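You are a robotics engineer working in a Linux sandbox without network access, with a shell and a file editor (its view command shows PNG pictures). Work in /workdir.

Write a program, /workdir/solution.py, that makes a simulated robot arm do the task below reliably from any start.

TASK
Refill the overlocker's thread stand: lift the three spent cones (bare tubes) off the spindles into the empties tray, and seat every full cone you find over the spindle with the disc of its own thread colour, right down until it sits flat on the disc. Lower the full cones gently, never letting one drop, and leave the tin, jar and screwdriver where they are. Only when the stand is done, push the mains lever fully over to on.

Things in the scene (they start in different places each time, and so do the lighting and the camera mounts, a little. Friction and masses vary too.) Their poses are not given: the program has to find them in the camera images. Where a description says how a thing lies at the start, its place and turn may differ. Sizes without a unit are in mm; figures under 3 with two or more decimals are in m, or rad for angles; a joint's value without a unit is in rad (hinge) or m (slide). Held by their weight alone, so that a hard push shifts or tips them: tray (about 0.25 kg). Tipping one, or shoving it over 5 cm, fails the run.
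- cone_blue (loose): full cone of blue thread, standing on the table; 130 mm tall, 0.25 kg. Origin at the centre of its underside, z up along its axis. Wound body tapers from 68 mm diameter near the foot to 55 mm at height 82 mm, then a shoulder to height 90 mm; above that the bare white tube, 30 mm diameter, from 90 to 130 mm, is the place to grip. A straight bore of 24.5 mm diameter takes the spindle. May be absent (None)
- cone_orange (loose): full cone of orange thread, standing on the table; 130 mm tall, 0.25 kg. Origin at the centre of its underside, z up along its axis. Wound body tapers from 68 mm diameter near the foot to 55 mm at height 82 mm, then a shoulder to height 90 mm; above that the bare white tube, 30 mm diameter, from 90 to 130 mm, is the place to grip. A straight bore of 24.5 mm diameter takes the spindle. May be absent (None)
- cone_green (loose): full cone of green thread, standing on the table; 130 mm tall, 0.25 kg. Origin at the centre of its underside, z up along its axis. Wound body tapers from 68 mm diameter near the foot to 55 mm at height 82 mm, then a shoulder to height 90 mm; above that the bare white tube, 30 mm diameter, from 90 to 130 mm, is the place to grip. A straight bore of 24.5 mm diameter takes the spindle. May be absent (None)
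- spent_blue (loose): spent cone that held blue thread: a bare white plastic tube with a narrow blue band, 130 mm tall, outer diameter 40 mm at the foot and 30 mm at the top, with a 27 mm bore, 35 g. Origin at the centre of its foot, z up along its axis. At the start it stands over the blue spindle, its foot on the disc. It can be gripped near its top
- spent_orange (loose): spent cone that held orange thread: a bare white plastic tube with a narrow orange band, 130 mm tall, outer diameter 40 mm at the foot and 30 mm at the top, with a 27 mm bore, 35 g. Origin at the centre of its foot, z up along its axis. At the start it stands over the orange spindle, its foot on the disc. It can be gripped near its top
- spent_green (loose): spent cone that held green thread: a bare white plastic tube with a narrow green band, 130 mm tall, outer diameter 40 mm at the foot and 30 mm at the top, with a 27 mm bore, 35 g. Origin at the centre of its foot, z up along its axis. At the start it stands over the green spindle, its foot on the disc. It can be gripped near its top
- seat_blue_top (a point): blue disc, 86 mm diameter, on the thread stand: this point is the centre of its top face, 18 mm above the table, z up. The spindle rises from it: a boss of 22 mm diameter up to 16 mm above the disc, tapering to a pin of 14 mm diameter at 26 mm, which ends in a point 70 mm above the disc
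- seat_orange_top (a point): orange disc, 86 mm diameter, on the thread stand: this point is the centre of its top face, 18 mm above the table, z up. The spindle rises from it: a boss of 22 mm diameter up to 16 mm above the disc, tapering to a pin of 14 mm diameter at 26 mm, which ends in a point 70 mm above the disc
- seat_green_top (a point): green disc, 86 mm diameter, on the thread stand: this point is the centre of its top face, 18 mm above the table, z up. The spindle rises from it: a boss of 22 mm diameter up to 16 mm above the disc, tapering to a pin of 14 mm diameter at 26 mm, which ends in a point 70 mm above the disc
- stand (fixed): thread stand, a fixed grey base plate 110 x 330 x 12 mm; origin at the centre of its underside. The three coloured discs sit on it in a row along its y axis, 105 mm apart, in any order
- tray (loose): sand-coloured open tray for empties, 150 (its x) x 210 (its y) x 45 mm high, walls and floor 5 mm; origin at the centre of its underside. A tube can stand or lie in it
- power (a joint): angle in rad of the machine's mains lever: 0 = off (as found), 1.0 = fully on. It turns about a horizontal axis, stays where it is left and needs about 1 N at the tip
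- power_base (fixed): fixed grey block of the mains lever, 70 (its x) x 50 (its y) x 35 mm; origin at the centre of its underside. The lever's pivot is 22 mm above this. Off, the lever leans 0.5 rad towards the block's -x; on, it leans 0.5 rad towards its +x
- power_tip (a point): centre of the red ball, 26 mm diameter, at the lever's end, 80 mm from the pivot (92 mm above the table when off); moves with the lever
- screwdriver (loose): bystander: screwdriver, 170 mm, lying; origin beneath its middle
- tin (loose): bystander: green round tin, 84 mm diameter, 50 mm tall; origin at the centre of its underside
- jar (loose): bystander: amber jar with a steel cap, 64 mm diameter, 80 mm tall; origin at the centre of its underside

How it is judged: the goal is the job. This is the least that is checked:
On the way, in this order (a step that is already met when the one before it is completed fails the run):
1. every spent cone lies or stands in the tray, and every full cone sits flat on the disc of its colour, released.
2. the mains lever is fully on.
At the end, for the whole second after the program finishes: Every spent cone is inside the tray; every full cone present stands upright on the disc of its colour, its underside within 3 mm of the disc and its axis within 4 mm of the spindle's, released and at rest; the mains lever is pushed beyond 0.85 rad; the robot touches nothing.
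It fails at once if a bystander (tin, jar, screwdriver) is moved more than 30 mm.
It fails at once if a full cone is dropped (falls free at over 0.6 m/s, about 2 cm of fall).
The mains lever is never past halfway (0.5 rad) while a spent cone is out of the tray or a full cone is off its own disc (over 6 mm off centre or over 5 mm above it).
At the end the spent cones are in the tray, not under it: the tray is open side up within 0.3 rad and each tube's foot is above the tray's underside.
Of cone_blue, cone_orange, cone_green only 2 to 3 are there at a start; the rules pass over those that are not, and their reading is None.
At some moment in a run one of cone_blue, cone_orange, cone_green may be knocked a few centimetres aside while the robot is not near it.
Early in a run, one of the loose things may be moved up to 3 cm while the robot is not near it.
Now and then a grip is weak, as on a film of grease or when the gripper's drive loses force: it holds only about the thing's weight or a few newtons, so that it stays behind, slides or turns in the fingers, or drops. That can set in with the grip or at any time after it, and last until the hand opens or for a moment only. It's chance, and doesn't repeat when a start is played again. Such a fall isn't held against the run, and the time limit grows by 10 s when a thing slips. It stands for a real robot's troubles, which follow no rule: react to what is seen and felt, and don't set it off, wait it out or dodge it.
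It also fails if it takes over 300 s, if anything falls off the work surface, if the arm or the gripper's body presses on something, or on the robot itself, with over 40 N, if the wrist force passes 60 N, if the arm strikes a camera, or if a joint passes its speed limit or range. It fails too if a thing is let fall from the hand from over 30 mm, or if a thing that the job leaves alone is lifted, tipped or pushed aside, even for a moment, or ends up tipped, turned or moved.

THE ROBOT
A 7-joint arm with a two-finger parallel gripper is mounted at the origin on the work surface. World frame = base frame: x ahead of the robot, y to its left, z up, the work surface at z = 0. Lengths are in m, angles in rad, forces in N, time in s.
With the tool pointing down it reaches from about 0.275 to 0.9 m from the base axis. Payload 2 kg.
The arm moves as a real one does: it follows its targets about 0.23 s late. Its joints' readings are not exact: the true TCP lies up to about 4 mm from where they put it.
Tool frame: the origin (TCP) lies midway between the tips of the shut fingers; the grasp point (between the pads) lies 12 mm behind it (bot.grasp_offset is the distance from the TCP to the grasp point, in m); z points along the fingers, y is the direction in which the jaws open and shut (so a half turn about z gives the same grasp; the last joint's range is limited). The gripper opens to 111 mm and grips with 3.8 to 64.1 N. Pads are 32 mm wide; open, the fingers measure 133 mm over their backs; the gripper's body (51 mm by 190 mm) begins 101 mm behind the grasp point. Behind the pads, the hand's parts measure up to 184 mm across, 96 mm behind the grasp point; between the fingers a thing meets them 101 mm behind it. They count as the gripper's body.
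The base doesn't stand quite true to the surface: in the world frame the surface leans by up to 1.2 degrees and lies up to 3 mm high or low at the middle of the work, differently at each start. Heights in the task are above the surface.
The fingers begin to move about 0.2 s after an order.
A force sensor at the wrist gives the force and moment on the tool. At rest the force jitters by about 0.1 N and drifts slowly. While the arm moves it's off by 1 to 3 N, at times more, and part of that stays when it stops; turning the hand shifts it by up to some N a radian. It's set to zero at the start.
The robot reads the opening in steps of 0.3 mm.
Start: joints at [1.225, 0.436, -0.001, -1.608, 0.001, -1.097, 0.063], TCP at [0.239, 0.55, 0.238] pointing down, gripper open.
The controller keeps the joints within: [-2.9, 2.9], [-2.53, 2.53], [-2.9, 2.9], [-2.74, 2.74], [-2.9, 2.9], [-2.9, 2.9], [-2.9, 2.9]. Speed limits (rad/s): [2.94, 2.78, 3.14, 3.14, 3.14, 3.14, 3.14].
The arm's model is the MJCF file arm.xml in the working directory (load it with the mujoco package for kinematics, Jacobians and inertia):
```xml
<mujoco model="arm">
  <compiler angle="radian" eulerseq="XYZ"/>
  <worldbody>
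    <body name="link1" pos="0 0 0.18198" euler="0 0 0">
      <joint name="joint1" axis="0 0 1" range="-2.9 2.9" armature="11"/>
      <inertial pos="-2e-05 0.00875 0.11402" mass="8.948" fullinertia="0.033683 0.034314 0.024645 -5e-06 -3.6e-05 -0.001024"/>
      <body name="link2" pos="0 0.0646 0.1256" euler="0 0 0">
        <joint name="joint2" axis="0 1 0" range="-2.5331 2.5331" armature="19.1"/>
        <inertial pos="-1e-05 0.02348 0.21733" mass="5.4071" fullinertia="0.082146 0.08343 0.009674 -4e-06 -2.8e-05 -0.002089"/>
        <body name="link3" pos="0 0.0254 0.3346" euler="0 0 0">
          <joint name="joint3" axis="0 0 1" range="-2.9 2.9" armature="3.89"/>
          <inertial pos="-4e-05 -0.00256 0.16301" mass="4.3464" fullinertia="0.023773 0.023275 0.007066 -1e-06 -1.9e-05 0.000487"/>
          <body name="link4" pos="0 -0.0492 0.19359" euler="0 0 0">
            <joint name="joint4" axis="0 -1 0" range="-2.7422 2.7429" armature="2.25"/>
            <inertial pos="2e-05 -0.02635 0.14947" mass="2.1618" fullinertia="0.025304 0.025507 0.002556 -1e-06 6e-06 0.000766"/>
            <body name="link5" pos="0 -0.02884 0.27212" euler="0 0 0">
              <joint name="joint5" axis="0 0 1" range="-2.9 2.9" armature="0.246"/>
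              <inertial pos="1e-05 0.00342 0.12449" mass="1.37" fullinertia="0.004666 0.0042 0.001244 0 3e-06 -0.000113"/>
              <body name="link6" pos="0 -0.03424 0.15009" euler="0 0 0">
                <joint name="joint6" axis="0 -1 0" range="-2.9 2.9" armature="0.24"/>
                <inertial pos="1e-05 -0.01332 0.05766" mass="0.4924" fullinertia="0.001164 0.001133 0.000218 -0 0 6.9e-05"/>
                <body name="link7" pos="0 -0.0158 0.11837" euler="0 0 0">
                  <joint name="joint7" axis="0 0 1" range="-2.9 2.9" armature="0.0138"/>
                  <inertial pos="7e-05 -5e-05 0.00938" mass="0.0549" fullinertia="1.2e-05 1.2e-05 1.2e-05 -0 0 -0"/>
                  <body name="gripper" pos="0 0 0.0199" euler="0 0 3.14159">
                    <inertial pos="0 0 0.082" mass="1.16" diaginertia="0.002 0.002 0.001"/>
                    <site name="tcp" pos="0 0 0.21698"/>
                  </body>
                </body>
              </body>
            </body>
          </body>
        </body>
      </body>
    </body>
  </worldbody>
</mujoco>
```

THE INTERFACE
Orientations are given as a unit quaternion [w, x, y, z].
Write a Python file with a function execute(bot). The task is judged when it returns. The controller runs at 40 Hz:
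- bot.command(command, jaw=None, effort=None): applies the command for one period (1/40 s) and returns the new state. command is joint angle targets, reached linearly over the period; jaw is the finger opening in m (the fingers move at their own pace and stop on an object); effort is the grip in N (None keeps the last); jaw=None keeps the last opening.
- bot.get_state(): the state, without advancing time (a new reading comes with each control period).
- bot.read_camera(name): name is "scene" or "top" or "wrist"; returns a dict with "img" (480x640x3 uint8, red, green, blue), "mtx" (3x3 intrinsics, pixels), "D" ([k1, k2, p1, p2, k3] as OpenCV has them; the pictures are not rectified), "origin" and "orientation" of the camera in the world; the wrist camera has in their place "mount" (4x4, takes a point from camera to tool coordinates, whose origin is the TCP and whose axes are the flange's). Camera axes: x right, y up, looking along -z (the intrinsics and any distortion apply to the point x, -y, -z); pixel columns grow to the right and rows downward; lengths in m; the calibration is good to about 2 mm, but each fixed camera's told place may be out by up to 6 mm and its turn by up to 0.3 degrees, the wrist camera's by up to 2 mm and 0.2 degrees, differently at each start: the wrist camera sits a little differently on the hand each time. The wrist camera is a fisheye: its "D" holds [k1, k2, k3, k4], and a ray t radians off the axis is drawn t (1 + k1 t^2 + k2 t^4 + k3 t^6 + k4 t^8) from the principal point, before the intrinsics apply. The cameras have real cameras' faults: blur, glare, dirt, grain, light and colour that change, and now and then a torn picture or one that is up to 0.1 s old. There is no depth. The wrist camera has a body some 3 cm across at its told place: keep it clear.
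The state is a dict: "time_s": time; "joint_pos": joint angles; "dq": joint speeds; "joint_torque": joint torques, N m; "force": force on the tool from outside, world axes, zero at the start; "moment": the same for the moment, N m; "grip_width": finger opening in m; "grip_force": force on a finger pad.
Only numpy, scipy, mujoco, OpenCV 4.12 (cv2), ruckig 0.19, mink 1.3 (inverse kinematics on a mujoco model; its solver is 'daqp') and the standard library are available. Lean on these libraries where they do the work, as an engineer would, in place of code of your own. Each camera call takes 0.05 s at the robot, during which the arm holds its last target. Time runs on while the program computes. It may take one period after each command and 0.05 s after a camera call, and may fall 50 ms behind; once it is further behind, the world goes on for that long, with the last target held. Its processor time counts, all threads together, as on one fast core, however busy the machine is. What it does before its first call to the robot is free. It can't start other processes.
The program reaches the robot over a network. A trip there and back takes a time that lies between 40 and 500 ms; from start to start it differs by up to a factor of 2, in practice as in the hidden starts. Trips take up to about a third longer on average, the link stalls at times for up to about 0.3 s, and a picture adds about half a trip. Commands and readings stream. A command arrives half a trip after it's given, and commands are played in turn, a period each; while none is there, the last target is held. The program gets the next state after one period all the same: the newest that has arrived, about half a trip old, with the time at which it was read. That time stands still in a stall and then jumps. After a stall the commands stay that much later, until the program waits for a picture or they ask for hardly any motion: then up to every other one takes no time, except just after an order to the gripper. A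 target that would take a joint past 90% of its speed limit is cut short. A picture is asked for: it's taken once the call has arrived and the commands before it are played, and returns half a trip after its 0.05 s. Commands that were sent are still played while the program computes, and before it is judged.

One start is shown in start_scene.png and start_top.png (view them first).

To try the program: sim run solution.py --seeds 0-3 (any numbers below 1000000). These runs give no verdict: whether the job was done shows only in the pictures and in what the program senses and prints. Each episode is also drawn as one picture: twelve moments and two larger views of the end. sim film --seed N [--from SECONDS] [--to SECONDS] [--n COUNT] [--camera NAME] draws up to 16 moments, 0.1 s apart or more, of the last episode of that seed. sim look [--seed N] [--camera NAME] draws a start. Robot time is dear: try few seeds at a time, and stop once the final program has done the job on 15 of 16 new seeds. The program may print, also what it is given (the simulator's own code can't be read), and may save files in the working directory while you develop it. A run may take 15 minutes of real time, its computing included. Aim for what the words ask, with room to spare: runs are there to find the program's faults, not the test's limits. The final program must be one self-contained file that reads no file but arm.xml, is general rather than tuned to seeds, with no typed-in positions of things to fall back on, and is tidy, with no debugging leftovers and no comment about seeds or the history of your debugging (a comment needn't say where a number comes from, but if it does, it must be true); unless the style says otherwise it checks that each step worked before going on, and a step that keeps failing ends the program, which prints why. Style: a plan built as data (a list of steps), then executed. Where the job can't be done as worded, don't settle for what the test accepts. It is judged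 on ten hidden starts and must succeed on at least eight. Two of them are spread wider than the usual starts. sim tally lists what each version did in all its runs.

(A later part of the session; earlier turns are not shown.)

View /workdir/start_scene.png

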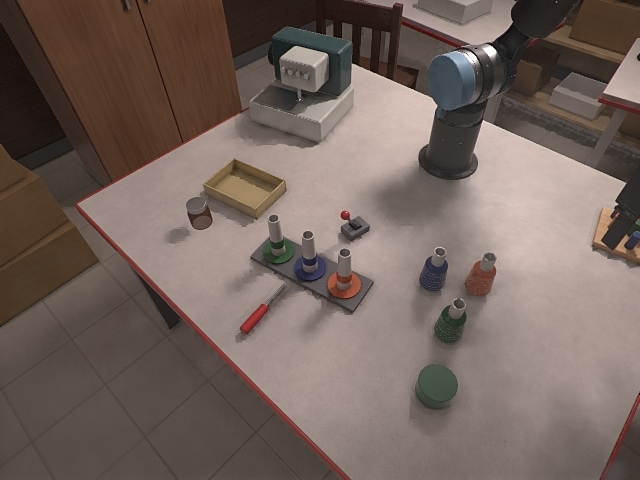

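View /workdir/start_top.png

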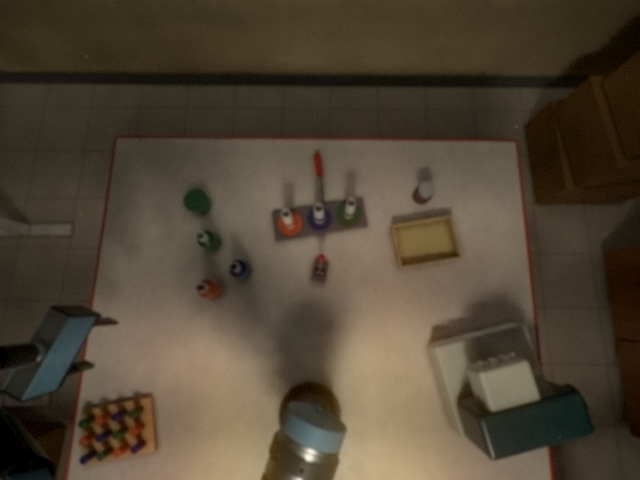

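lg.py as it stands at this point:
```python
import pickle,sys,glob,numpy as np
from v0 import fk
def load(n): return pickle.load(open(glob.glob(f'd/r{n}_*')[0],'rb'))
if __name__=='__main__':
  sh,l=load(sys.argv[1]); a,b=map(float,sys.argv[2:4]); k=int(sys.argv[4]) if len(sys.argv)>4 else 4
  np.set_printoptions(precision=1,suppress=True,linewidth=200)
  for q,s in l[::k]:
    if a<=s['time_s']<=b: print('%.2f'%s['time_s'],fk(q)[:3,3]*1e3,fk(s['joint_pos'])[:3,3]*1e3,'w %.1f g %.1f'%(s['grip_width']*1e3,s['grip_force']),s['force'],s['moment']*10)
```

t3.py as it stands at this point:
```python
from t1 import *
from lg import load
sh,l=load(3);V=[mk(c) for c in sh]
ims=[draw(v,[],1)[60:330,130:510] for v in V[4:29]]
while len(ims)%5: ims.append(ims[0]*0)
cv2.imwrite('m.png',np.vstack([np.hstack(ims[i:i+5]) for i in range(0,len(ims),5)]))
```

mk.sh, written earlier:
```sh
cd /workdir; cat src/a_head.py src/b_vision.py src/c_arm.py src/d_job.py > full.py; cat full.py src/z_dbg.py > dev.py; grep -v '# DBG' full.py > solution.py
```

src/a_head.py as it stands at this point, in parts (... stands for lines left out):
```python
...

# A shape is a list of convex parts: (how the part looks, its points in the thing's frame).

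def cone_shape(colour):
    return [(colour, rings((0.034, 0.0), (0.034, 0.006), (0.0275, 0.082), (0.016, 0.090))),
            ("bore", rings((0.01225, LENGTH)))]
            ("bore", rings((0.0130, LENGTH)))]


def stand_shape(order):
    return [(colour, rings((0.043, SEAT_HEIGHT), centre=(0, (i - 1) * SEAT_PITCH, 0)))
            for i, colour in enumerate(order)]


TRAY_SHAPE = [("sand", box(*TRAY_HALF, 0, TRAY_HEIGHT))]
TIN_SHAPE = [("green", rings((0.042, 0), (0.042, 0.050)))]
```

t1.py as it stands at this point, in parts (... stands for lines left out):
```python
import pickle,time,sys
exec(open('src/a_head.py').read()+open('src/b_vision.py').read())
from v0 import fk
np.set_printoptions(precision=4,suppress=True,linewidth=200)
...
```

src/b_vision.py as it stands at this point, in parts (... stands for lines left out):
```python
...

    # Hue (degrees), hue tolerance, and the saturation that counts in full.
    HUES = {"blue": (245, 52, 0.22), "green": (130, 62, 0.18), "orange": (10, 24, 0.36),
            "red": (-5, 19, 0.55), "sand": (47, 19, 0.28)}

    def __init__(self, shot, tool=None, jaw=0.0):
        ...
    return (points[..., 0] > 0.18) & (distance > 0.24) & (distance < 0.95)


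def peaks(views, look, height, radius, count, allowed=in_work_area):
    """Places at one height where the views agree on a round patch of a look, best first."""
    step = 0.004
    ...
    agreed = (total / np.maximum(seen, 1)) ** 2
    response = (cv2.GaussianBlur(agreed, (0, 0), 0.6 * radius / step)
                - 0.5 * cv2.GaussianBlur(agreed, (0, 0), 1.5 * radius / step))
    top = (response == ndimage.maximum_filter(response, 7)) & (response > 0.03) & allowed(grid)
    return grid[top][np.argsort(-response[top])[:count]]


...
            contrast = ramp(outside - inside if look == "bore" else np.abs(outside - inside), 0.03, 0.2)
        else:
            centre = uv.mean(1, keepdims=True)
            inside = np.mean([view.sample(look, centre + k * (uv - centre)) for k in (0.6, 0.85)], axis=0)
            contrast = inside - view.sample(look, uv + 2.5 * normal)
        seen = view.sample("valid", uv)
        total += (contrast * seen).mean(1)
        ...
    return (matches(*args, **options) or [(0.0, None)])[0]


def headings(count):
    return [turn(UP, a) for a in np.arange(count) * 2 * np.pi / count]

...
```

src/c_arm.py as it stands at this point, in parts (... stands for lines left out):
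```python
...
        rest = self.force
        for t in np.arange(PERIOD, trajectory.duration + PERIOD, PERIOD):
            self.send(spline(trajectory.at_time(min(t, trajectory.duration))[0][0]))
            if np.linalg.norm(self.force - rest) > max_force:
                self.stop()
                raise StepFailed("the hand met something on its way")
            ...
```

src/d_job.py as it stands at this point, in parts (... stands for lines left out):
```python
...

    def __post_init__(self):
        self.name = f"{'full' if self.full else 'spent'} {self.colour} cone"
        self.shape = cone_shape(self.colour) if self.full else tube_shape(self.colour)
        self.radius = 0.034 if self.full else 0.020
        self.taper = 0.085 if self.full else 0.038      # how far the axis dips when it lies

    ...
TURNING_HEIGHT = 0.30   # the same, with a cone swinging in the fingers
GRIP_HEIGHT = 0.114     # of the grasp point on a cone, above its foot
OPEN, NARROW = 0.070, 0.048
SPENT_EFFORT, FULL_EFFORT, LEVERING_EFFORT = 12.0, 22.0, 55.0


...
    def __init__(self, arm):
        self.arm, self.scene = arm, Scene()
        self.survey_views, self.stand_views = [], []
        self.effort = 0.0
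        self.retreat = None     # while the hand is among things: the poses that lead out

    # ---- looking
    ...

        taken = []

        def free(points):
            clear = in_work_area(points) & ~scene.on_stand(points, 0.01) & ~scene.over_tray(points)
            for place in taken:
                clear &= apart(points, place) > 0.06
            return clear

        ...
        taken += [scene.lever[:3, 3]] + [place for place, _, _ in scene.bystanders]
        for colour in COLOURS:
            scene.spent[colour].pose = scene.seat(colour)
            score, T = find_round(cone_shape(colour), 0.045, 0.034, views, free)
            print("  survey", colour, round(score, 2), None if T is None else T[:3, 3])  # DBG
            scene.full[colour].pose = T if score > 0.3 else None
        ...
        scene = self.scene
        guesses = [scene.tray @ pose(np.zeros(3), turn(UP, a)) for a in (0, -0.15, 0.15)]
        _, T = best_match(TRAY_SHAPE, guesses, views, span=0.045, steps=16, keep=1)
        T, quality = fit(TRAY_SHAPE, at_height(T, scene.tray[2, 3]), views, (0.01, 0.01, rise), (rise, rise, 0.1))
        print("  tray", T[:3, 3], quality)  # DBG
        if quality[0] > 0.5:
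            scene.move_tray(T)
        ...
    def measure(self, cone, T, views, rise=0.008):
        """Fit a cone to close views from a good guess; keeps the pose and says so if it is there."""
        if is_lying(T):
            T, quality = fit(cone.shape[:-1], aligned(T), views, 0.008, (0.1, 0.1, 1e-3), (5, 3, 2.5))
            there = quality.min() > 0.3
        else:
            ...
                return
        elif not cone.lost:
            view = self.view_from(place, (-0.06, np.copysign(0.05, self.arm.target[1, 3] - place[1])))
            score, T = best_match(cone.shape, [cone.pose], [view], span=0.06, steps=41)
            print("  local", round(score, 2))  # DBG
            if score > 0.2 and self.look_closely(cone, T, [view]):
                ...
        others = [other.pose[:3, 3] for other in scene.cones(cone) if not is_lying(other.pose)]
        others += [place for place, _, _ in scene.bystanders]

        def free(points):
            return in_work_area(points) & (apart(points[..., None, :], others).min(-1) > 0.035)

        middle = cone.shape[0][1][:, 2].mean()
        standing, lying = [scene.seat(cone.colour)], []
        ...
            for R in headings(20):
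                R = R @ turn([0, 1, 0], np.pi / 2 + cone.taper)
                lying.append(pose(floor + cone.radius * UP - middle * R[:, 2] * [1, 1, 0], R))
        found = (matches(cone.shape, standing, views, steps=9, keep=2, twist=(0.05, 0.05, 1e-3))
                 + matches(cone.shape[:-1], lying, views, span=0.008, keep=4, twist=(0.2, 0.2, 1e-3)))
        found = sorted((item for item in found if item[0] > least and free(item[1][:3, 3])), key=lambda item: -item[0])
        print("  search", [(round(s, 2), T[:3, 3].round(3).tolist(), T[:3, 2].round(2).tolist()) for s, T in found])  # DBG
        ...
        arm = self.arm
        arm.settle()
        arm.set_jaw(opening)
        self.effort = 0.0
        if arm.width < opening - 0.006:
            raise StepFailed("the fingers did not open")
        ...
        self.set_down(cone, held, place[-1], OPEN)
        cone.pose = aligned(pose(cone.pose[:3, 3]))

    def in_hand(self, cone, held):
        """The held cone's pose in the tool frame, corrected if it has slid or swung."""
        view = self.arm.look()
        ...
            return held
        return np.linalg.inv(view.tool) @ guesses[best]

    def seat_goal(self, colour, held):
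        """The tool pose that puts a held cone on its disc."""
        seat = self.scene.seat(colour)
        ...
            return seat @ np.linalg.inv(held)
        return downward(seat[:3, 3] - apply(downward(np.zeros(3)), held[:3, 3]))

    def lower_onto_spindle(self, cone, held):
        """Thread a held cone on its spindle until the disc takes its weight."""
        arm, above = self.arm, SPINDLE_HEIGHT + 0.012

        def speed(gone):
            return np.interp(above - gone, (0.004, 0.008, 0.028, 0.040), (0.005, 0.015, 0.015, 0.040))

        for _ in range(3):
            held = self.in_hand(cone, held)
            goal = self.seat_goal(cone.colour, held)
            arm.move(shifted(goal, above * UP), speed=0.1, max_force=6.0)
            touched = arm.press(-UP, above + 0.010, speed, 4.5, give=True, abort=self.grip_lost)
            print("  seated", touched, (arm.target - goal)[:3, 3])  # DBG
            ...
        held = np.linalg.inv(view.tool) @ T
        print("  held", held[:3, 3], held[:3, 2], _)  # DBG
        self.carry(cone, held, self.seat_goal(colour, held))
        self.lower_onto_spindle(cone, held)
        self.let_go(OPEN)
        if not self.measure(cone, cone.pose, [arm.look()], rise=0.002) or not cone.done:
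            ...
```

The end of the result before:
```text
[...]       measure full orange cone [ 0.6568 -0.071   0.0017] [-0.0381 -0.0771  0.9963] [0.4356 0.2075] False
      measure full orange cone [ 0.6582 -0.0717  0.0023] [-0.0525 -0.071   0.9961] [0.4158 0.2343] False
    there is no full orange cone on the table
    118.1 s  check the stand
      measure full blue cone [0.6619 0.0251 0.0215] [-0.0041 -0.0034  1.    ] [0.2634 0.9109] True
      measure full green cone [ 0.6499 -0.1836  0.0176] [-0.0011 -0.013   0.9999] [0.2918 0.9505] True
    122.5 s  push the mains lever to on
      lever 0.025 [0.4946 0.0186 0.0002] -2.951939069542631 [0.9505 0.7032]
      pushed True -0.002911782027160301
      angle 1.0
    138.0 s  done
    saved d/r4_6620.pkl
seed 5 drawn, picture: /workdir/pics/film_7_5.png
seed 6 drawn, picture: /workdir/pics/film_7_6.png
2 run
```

```bash
cd /workdir; cat > t3.py <<'E'
from t1 import *
from lg import load
sh,l=load(4);V=[mk(c) for c in sh]
print([(i,round(c['state']['time_s']),round(c['state']['grip_width'],3)) for i,c in enumerate(sh)])
T=pose([.4207,-.4298,.0007]);T,q=fit(TRAY_SHAPE,T,V[4:6],.01,(.01,.01,.3),(12,6,3))
a=[draw(V[i],[(TRAY_SHAPE,T)],3)[450:1000,650:1250] for i in (4,7,10)]
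H=[i for i,c in enumerate(sh) if .029<c['state']['grip_width']<.0298]
b=[draw(V[i],[],6)[1330:1880,1800:2400] for i in H[:3]]
sh,l=load(5);V=[mk(c) for c in sh];H=[i for i,c in enumerate(sh) if .029<c['state']['grip_width']<.0298]
c=[draw(V[i],[],6)[1330:1880,1800:2400] for i in H[:3]]
cv2.imwrite('m.png',np.vstack([np.hstack(a),np.hstack(b),np.hstack(c)]))
E
python t3.py
```

View /workdir/m.png

```text
[(0, 0, 0.111), (1, 0, 0.111), (2, 4, 0.07), (3, 6, 0.07), (4, 10, 0.07), (5, 12, 0.07), (6, 15, 0.07), (7, 22, 0.031), (8, 28, 0.048), (9, 31, 0.07), (10, 39, 0.031), (11, 45, 0.048), (12, 48, 0.07), (13, 56, 0.031), (14, 62, 0.048), (15, 64, 0.048), (16, 66, 0.048), (17, 70, 0.07), (18, 71, 0.07), (19, 74, 0.03), (20, 80, 0.03), (21, 88, 0.07), (22, 92, 0.07), (23, 94, 0.07), (24, 96, 0.03), (25, 100, 0.03), (26, 110, 0.07), (27, 112, 0.07), (28, 114, 0.07), (29, 116, 0.07), (30, 118, 0.07), (31, 120, 0.07), (32, 123, 0.07), (33, 125, 0.001), (34, 126, 0.001), (35, 138, 0.001)]
```

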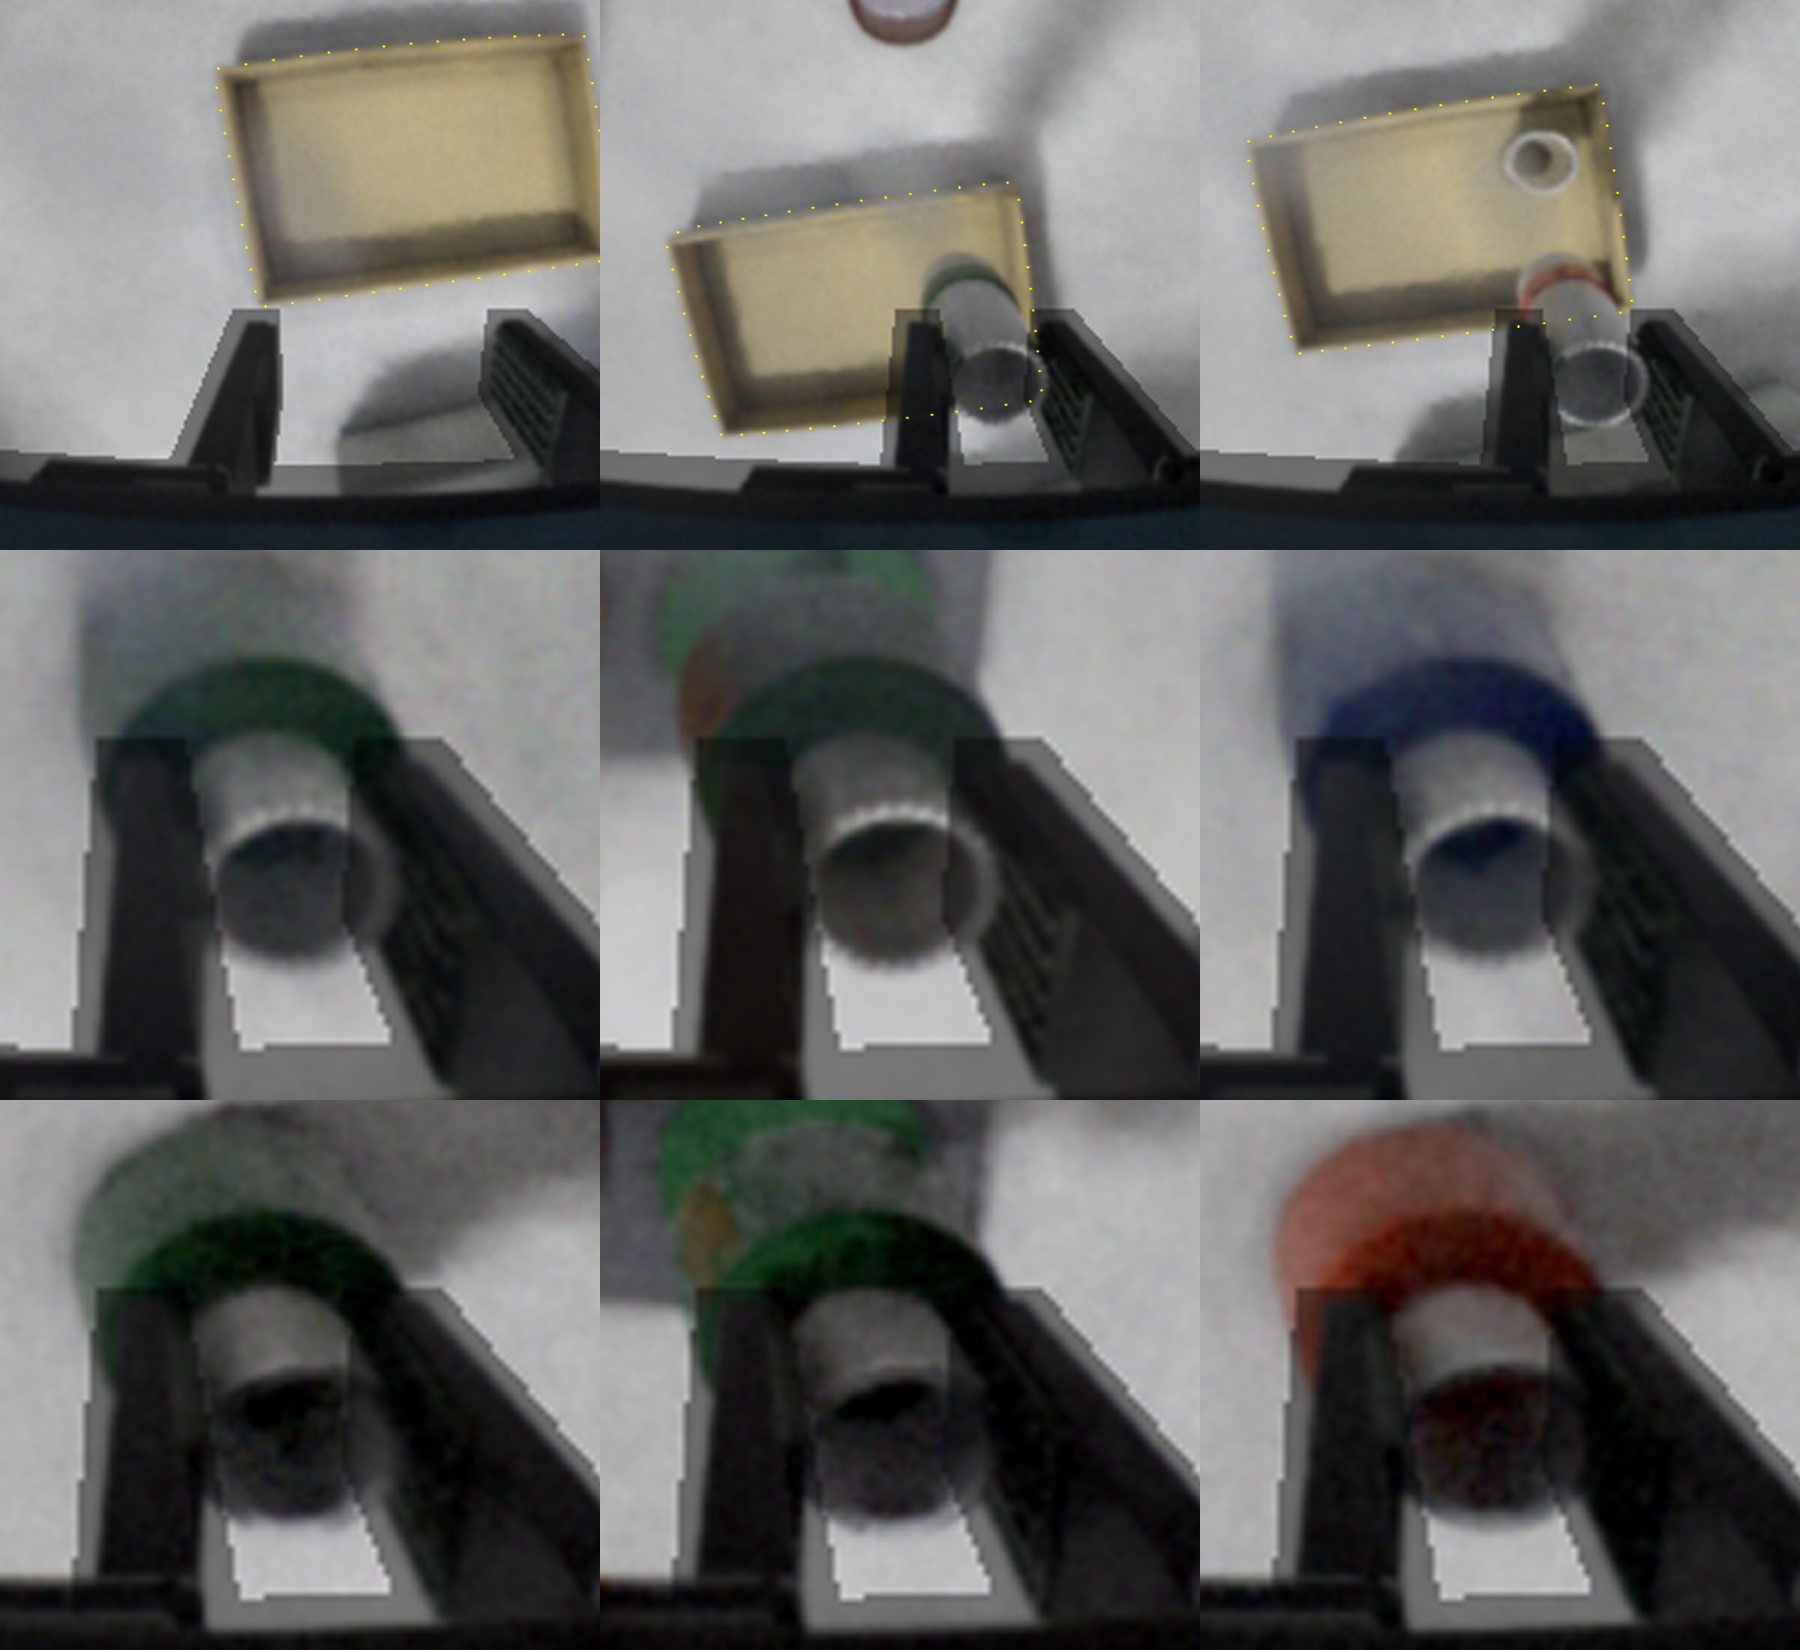

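```bash
cd /workdir; cat > ed.py <<'E'
class F:
    def __init__(s,p): s.p='/workdir/src/'+p; s.t=open(s.p).read()
    def r(s,a,b):
        assert s.t.count(a)==1,(s.t.count(a),a); s.t=s.t.replace(a,b); return s
    def span(s,a,b,new):
        i=s.t.index(a); j=s.t.index(b,i) if b else len(s.t); s.t=s.t[:i]+new+s.t[j:]; return s
    def w(s): open(s.p,'w').write(s.t)
E
python - <<'E'
from ed import F
f=F('a_head.py')
f.span('def cone_shape','def stand_shape','''def cone_shape(colour, lying):
    body = (colour, rings((0.034, 0.0), (0.034, 0.006), (0.0275, 0.082), (0.016, 0.090)))
    if lying:
        return [body, ("edge", rings((0.015, 0.090), (0.015, LENGTH)))]
    return [body, ("bore", rings((0.01225, LENGTH)))]


def tube_shape(colour, lying):
    parts = [(colour, rings((0.0195, 0.020), (0.0185, 0.040))),
             ("edge", rings((0.020, 0.0), (0.015, LENGTH)))]
    return parts if lying else parts + [("bore", rings((0.0130, LENGTH)))]


''')
f.r('''TIN_SHAPE =''','''CONE_HEAD = rings(*[(r, LENGTH) for r in (0.009, 0.0105, 0.012, 0.0135, 0.015)],
                  *[(0.015, z) for z in np.arange(0.090, LENGTH, 0.004)],
                  *[(r, 0.090 - (r - 0.015) * 0.64) for r in np.arange(0.0165, 0.028, 0.0015)])
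TIN_SHAPE =''').w()

f=F('b_vision.py')
f.r('"sand": (47, 19, 0.28)','"sand": (47, 21, 0.24)')
f.r('''            inside = np.mean([view.sample(look, centre + k * (uv - centre)) for k in (0.6, 0.85)], axis=0)
''','''            inside = (view.sample(look, centre + 0.65 * (uv - centre)) + view.sample(look, uv - 2 * normal)) / 2
''')
f.r('''def peaks(''','''def on_table(views, grid, step):
    """Which points of a floor grid are on the table: bare, or among bare places."""
    bright = seen = 0
    for view in views:
        uv = view.project(grid * [1, 1, 0])
        valid = view.sample("valid", uv)
        bright, seen = bright + valid * view.sample("level", uv), seen + valid
    bare = ndimage.minimum_filter(bright > 0.7 * seen, round(0.03 / step))
    return ndimage.grey_closing(bare, round(0.30 / step))


def peaks(''')
f.r('''    top = (response == ndimage.maximum_filter(response, 7)) & (response > 0.03) & allowed(grid)
    return grid[top][np.argsort(-response[top])[:count]]''','''    top = (response == ndimage.maximum_filter(response, 7)) & (response > 0.02) & on_table(views, grid, step)
    spots = grid[top][np.argsort(-response[top])]
    return spots[allowed(spots)][:count]''')
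f.r('''def headings(''','''def head_match(before, T_before, now, guesses):
    """How well the top of a cone in one view matches another view, for each guess at its pose."""
    outward = unit(apply(np.linalg.inv(T_before), before.origin)[:2])
    points = CONE_HEAD[(unit(CONE_HEAD[:, :2]) @ outward > 0.3) | (CONE_HEAD[:, 2] == LENGTH)]
    uv_before = before.project(apply(T_before, points))
    uv_now = now.project(np.array([apply(T, points) for T in guesses]))
    weight = (before.sample("valid", uv_before) * now.sample("valid", uv_now))[..., None]

    def pattern(view, uv):
        rgb = np.sqrt(resample(view.rgb, uv) + 0.02)
        rgb = rgb - (rgb * weight).sum(1, keepdims=True) / (weight.sum(1, keepdims=True) + 1e-6)
        return unit((rgb * weight).reshape(len(guesses), -1))

    return (pattern(before, uv_before) * pattern(now, uv_now)).sum(1)


def headings(''').w()

f=F('c_arm.py')
f.r("if np.linalg.norm(self.force - rest) > max_force:","if np.linalg.norm(self.force - rest) > max_force and np.linalg.norm(self.force) > np.linalg.norm(rest):").w()

f=F('d_job.py')
f.r('''        self.shape = cone_shape(self.colour) if self.full else tube_shape(self.colour)
''','''        shape = cone_shape if self.full else tube_shape
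        self.shape, self.lying_shape = shape(self.colour, False), shape(self.colour, True)
''')
f.r("find_round(cone_shape(colour),","find_round(scene.full[colour].shape,")
f.r("fit(cone.shape[:-1],","fit(cone.lying_shape,").r("matches(cone.shape[:-1],","matches(cone.lying_shape,")
f.r('''            score, T = best_match(cone.shape, [cone.pose]''','''            shape = cone.lying_shape if is_lying(cone.pose) else cone.shape
            score, T = best_match(shape, [cone.pose]''')
f.r('''        T, quality = fit(TRAY_SHAPE, at_height(T, scene.tray[2, 3]), views, (0.01, 0.01, rise), (rise, rise, 0.1))
''','''        T, quality = max((fit(TRAY_SHAPE, start, views, (0.015, 0.015, rise), (rise, rise, 0.1), (14, 8, 4, 2.5))
                          for start in (scene.tray, at_height(T, scene.tray[2, 3]))), key=lambda item: item[1][0])
''')
f.r("12.0, 22.0, 55.0","12.0, 17.0, 55.0")
f.r("(0.004, 0.008, 0.028, 0.040), (0.005, 0.015, 0.015, 0.040))","(0.004, 0.008, 0.028, 0.036, 0.052, 0.058),\n                             (0.005, 0.015, 0.015, 0.040, 0.040, 0.020))")
f.r("self.arm, SPINDLE_HEIGHT + 0.012","self.arm, SPINDLE_HEIGHT + 0.008")
f.span("    def in_hand(","    def seat_goal",'''    def in_hand(self, held, at_grasp):
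        """The held cone's pose in the tool frame, corrected if it has slid or swung since the grasp."""
        view = self.arm.look()
        pads = held @ pose(GRIP_HEIGHT * UP)
        changes = list(itertools.product(np.arange(-0.010, 0.026, 0.001), np.linspace(-0.3, 0.3, 25)))
        guesses = [held] + [pads @ pose(np.zeros(3), turn([0, 1, 0], swing)) @ pose(-(GRIP_HEIGHT + slide) * UP)
                            for slide, swing in changes]
        scores = head_match(at_grasp, at_grasp.tool @ held, view, view.tool @ np.array(guesses))
        best = np.argmax(scores)
        print("  in hand", scores[0].round(2), np.round(changes[best - 1], 3), scores[best].round(2))  # DBG
        return guesses[best] if scores[best] > max(scores[0] + 0.08, 0.6) else held

''')
f.r("def lower_onto_spindle(self, cone, held):","def lower_onto_spindle(self, cone, held, at_grasp):")
f.r('''            held = self.in_hand(cone, held)
            goal = self.seat_goal(cone.colour, held)
''','''            goal = self.seat_goal(cone.colour, self.in_hand(held, at_grasp))
''').r("self.lower_onto_spindle(cone, held)","self.lower_onto_spindle(cone, held, view)")
f.r('''        def free(points):
            return in_work_area(points) & (apart(points[..., None, :], others).min(-1) > 0.035)
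''','''        def free(points):
            clear = in_work_area(points) & (apart(points[..., None, :], others).min(-1) > 0.035)
            return clear if cone.pose is not None else clear & ~scene.on_stand(points, 0.02)
''')
f.r('''        found = (matches(cone.shape, standing, views, steps=9, keep=2, twist=(0.05, 0.05, 1e-3))
                 + matches(''','''        found = matches(cone.shape, standing, views, steps=9, keep=3, twist=(0.05, 0.05, 1e-3))
        found = ([(score, T) for score, T in found if likeness(cone.shape[-1:], T, views)[0] > least]
                 + matches(''')
f.r("        self.effort = 0.0\n        self.retreat","        self.effort = 0.0\n        self.retreat") if 0 else 0
f.w()
E
cat > t3.py <<'E'
from t1 import *
from lg import load
exec(open('src/c_arm.py').read()+open('src/d_job.py').read())
for n in (3,4,5):
    sh,l=load(n);V=[mk(c) for c in sh]
    H=[i for i,c in enumerate(sh) if .029<c['state']['grip_width']<.0298]
    class A: pass
    j=Job(A())
    for a,b in zip(H[::2],H[1::2]):
        j.arm.look=lambda:V[b]; t=time.time(); j.in_hand(downward([-.0005,0,.1025]),V[a])
    print(time.time()-t)
    j.scene.tray=find_tray(V[:4]); j.track_tray(V[4:6],.01); T0=j.scene.tray
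    for i,c in enumerate(sh):
        if .0305<c['state']['grip_width']<.032:
            for d in ([0,0,0],[.02,-.025,0],[-.01,.03,0]):
                j.scene.tray=shifted(T0,d); j.track_tray([V[i]])
    print('amber',peaks(V[:4],'amber',.04,.025,4).round(3).tolist(),'red',peaks(V[:4],'red',.012,.025,4).round(3).tolist())
E
python t3.py
cat > src/z_dbg.py <<'E'

# ---- development logging and fault injection
import pickle, os, traceback, json
np.set_printoptions(precision=4, suppress=True, linewidth=200, legacy='1.25')
_execute = execute
class _Spy:
    def __init__(s, bot): s.b=bot; s.grasp_offset=bot.grasp_offset; s.log=[]; s.shots=[]; s.n=0; s.t=0; s.eff=None
    def get_state(s): return s.b.get_state()
    def command(s,q,jaw=None,effort=None):
        if jaw==0.0: s.n+=1; s.t=0
        s.t+=1
        for n,tick,dur,width in FAULTS:
            if s.n==n and s.t==tick: jaw=width; print('FAULT',s.b.get_state()['time_s'])
            if s.n==n and s.t==tick+dur: jaw=0.0
        st=s.b.command(q,jaw=jaw,effort=effort); s.log.append((np.array(q),st)); return st
    def read_camera(s,n):
        c=s.b.read_camera(n); s.shots.append(dict(c,state=s.b.get_state(),name=n)); return c
def execute(bot):
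    spy=_Spy(bot)
    try: _execute(spy)
    except Exception: print(traceback.format_exc())
    name='d/r%d_.pkl'%(int.from_bytes(os.urandom(3),'big')%100000)
    pickle.dump((spy.shots,spy.log),open(name,'wb')); print('saved',name)
FAULTS=[]
E
sh mk.sh; (cat dev.py; echo 'FAULTS=[(1,110,12,.04),(5,135,12,.04)]') > f1.py;  sim run f1.py --seeds 1
```

```text
  in hand 0.98 [0.025 0.3  ] 0.98
  in hand 0.99 [0.001 0.   ] 0.99
  in hand 0.98 [0.025 0.3  ] 0.98
0.27765774726867676
  tray [ 0.4728 -0.422  -0.0103] [0.9318]
amber [[0.32, -0.75, 0.04], [0.416, -0.742, 0.04], [0.68, -0.39, 0.04], [0.548, -0.738, 0.04]] red [[0.816, -0.038, 0.012], [0.516, -0.002, 0.012], [0.556, 0.454, 0.012], [0.304, -0.75, 0.012]]
  in hand 0.93 [0.025 0.3  ] 0.93
  in hand 0.95 [0.001 0.   ] 0.95
0.25802087783813477
  tray [ 0.4207 -0.4297  0.0009] [0.8987]
  tray [ 0.4174 -0.4303  0.0009] [0.7812]
  tray [ 0.4176 -0.4304  0.001 ] [0.7715]
  tray [ 0.4174 -0.4303  0.0009] [0.7584]
  tray [ 0.4205 -0.4297  0.001 ] [0.718]
  tray [ 0.4206 -0.4297  0.0011] [0.7184]
  tray [ 0.4205 -0.4296  0.0009] [0.7182]
  tray [ 0.4202 -0.4302  0.0009] [0.6322]
  tray [ 0.4202 -0.4302  0.0009] [0.6322]
  tray [ 0.4202 -0.4302  0.0009] [0.6322]
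amber [[0.496, -0.75, 0.04], [0.56, -0.75, 0.04], [0.32, -0.726, 0.04], [0.648, -0.446, 0.04]] red [[0.84, -0.186, 0.012], [0.668, -0.106, 0.012], [0.628, -0.09, 0.012], [0.668, -0.058, 0.012]]
  in hand 0.94 [-0.001  0.   ] 0.95
  in hand 0.9 [-0.001  0.025] 0.9
0.222808837890625
  tray [ 0.5576 -0.4251 -0.0129] [0.9505]
  tray [ 0.5547 -0.4253 -0.013 ] [0.8026]
  tray [ 0.5547 -0.4253 -0.0129] [0.8039]
  tray [ 0.5547 -0.4253 -0.013 ] [0.8026]
  tray [ 0.5578 -0.425  -0.0129] [0.8477]
  tray [ 0.5579 -0.425  -0.0127] [0.8477]
  tray [ 0.5578 -0.4249 -0.0131] [0.8482]
  tray [ 0.5545 -0.4258 -0.013 ] [0.7778]
  tray [ 0.5545 -0.4258 -0.0128] [0.7778]
  tray [ 0.5545 -0.4257 -0.0132] [0.7778]
amber [[0.424, -0.722, 0.04], [0.504, -0.726, 0.04], [0.608, -0.726, 0.04], [0.584, -0.726, 0.04]] red [[0.828, -0.046, 0.012], [0.384, 0.246, 0.012], [0.612, -0.006, 0.012], [0.648, -0.042, 0.012]]
seed 1: stopped at 124.61 s: the force at the wrist passed 60 N (124.61 s, 2.03 s of it while the program computed)
  peaks (forces smoothed over 0.04 s; joint_speed as a share of its limit): {'wrist_N': 60.35, 'joint_speed': 0.42}
  printed:
      0.0 s  survey the table
      stand [ 0.6438 -0.0261 -0.0041] [-0.0002  0.0016  1.    ] [0.7547 0.9057 0.6387]
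      survey blue 0.43 [ 0.4481  0.3233 -0.006 ]
      survey orange 0.7 [0.4825 0.2177 0.0014]
      survey green 0.41 [0.34  0.322 0.   ]
      bystanders [[0.676, 0.398, 0.0], [0.7, -0.442, 0.04], [0.828, -0.006, 0.012]] tray [ 0.5247 -0.413  -0.003 ] lever [ 0.444  -0.045   0.0008]
      6.0 s  measure the tray
      tray [ 0.5211 -0.4128 -0.0028] [0.9505]
     11.5 s  move the spent orange cone to the tray
      stand [ 0.6439 -0.0257 -0.0025] [ 0.0012 -0.0035  1.    ] [0.7822 0.8392 0.7055]
      measure spent orange cone [ 0.6659 -0.1286  0.0142] [ 0.0076 -0.003   1.    ] [0.     0.3774 0.9057] True
      grasp 0.0312 12.0 [-0.6166  0.2598  0.7428]
    FAULT 18.9417
             attempt 1 failed: the spent orange cone slipped out of the fingers
      search [(0.7, [0.666, -0.3, 0.027], [0.09, -0.99, -0.09]), (0.68, [0.66, -0.302, 0.027], [0.28, -0.96, -0.08]), (0.61, [0.671, -0.36, 0.024], [-0.08, 1.0, 0.02]), (0.59, [0.673, -0.36, 0.023], [-0.15, 0.99, 0.05]), (0.47, [0.472, 0.281, -0.011], [0.07, -0.08, 0.99]), (0.33, [0.642, -0.139, 0.011], [0.03, 0.13, 0.99])]
      measure spent orange cone [ 0.665  -0.3019  0.031 ] [ 0.1286 -0.9863 -0.1032] [0.9505 0.423 ] True
      grasp 0.0378 4.2 [-0.9974  0.3276  4.3737]
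             attempt 2 failed: the grip on the spent orange cone gave way
      local 0.67
      measure spent orange cone [ 0.6638 -0.302   0.0305] [ 0.1093 -0.9894 -0.0958] [0.9505 0.4327] True
      grasp 0.0378 20.8 [-0.6447  0.5699  2.0208]
      tray [ 0.5226 -0.4177 -0.0029] [0.7917]
      set down True [ 0.0007 -0.0008  0.0157] 0.037488
      measure spent orange cone [ 0.532  -0.4823  0.0263] [-0.182   0.9833  0.0016] [0.9057 0.6226] True
     70.7 s  move the spent blue cone to the tray
      stand [ 0.644  -0.0259 -0.0026] [ 0.0022 -0.0038  1.    ] [0.8523 0.8317 0.7163]
      measure spent blue cone [ 0.6447 -0.026   0.0145] [ 0.0122 -0.0028  0.9999] [0.     0.3585 0.9057] True
      grasp 0.0312 12.0 [-0.2983 -0.1031  0.738 ]
      tray [ 0.5179 -0.4145 -0.0029] [0.803]
      set down True [ 0.0002 -0.      0.0023] 0.03124
      measure spent blue cone [ 0.5395 -0.3481  0.0022] [ 0.0173 -0.0032  0.9998] [0.     0.5274 0.8868] True
     86.9 s  move the spent green cone to the tray
      stand [ 0.6441 -0.026  -0.0024] [ 0.0039 -0.0056  1.    ] [0.8832 0.8756 0.7345]
      measure spent green cone [0.6248 0.0762 0.0153] [ 0.0101 -0.0021  0.9999] [0.006  0.3774 0.9057] True
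      grasp 0.0312 12.0 [-0.3025  0.2032  0.769 ]
    FAULT 95.0917
             attempt 1 failed: the spent green cone slipped out of the fingers
      search [(0.71, [0.596, -0.224, 0.015], [0.24, -0.96, 0.17]), (0.66, [0.605, -0.281, 0.025], [-0.06, 0.99, -0.11]), (0.63, [0.601, -0.221, 0.017], [0.07, -0.99, 0.07]), (0.6, [0.595, -0.282, 0.025], [0.26, 0.95, -0.17]), (0.56, [0.603, -0.244, -0.005], [-0.03, -0.09, 1.0])]
      measure spent green cone [ 0.5979 -0.2254  0.0116] [ 0.2113 -0.9416  0.2623] [0.7783 0.5545] True
      grasp 0.0389 23.8 [-0.647   0.9114  2.9602]
      tray [ 0.5212 -0.4178 -0.003 ] [0.7957]
seed 1 drawn, picture: /workdir/pics/film_8_1.png
1 run
```

View /workdir/pics/film_8_1.png

```bash
cd /workdir; sim film --seed 1 --from 18 --to 72 --n 16; sim film --seed 1 --from 96 --to 124.6 --n 16 --camera wrist; ls -t d | head -2
```

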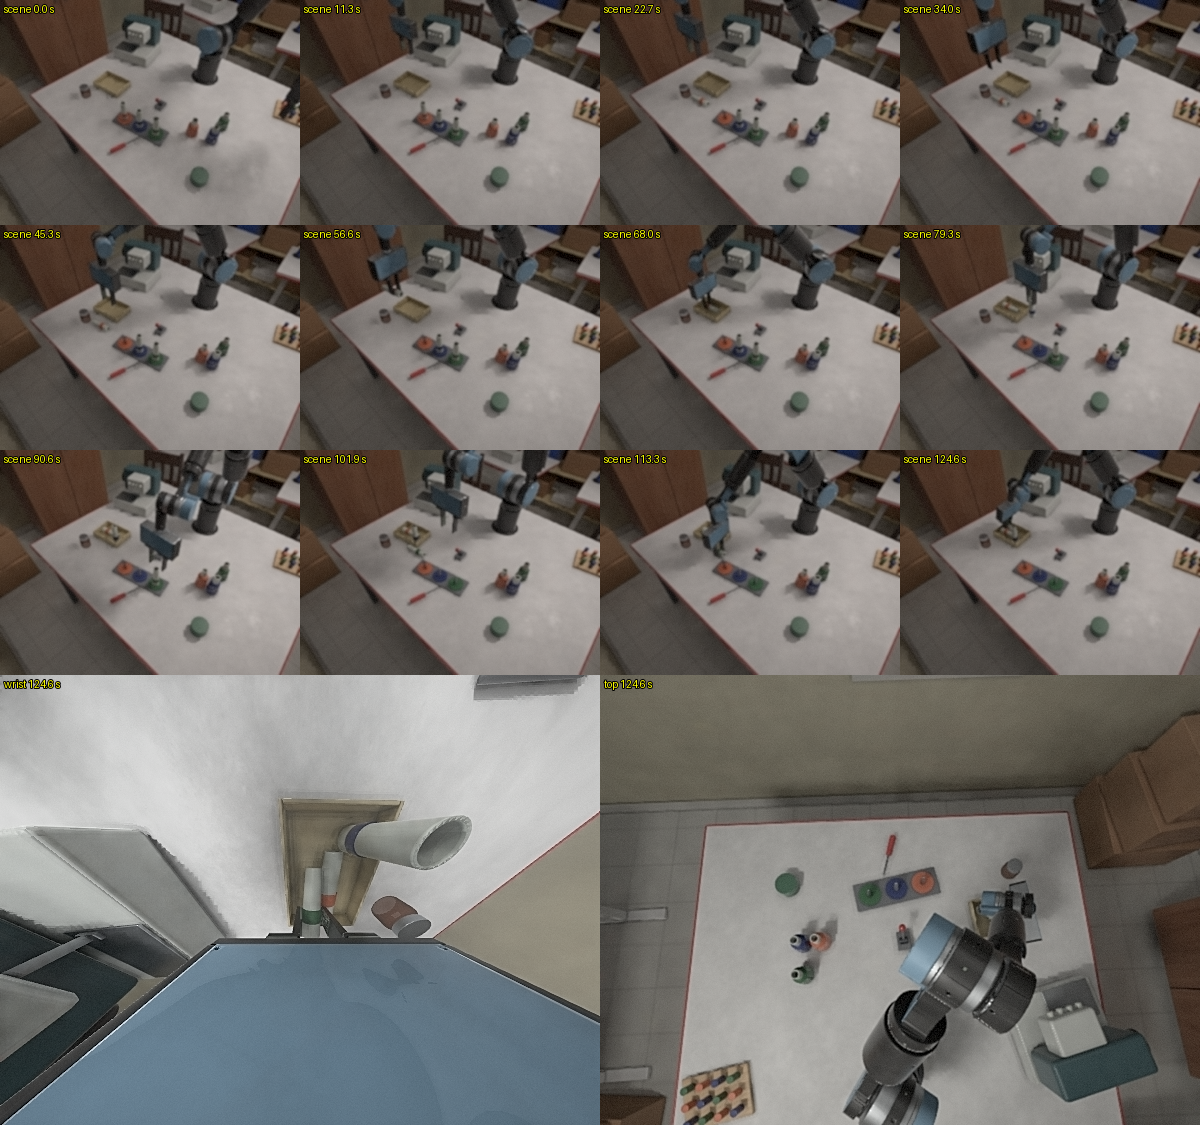

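```text
picture: /workdir/pics/part_0_1.png
picture: /workdir/pics/part_1_1.png
r5_8544.pkl
r4_6620.pkl
```

View /workdir/pics/part_0_1.png

View /workdir/pics/part_1_1.png

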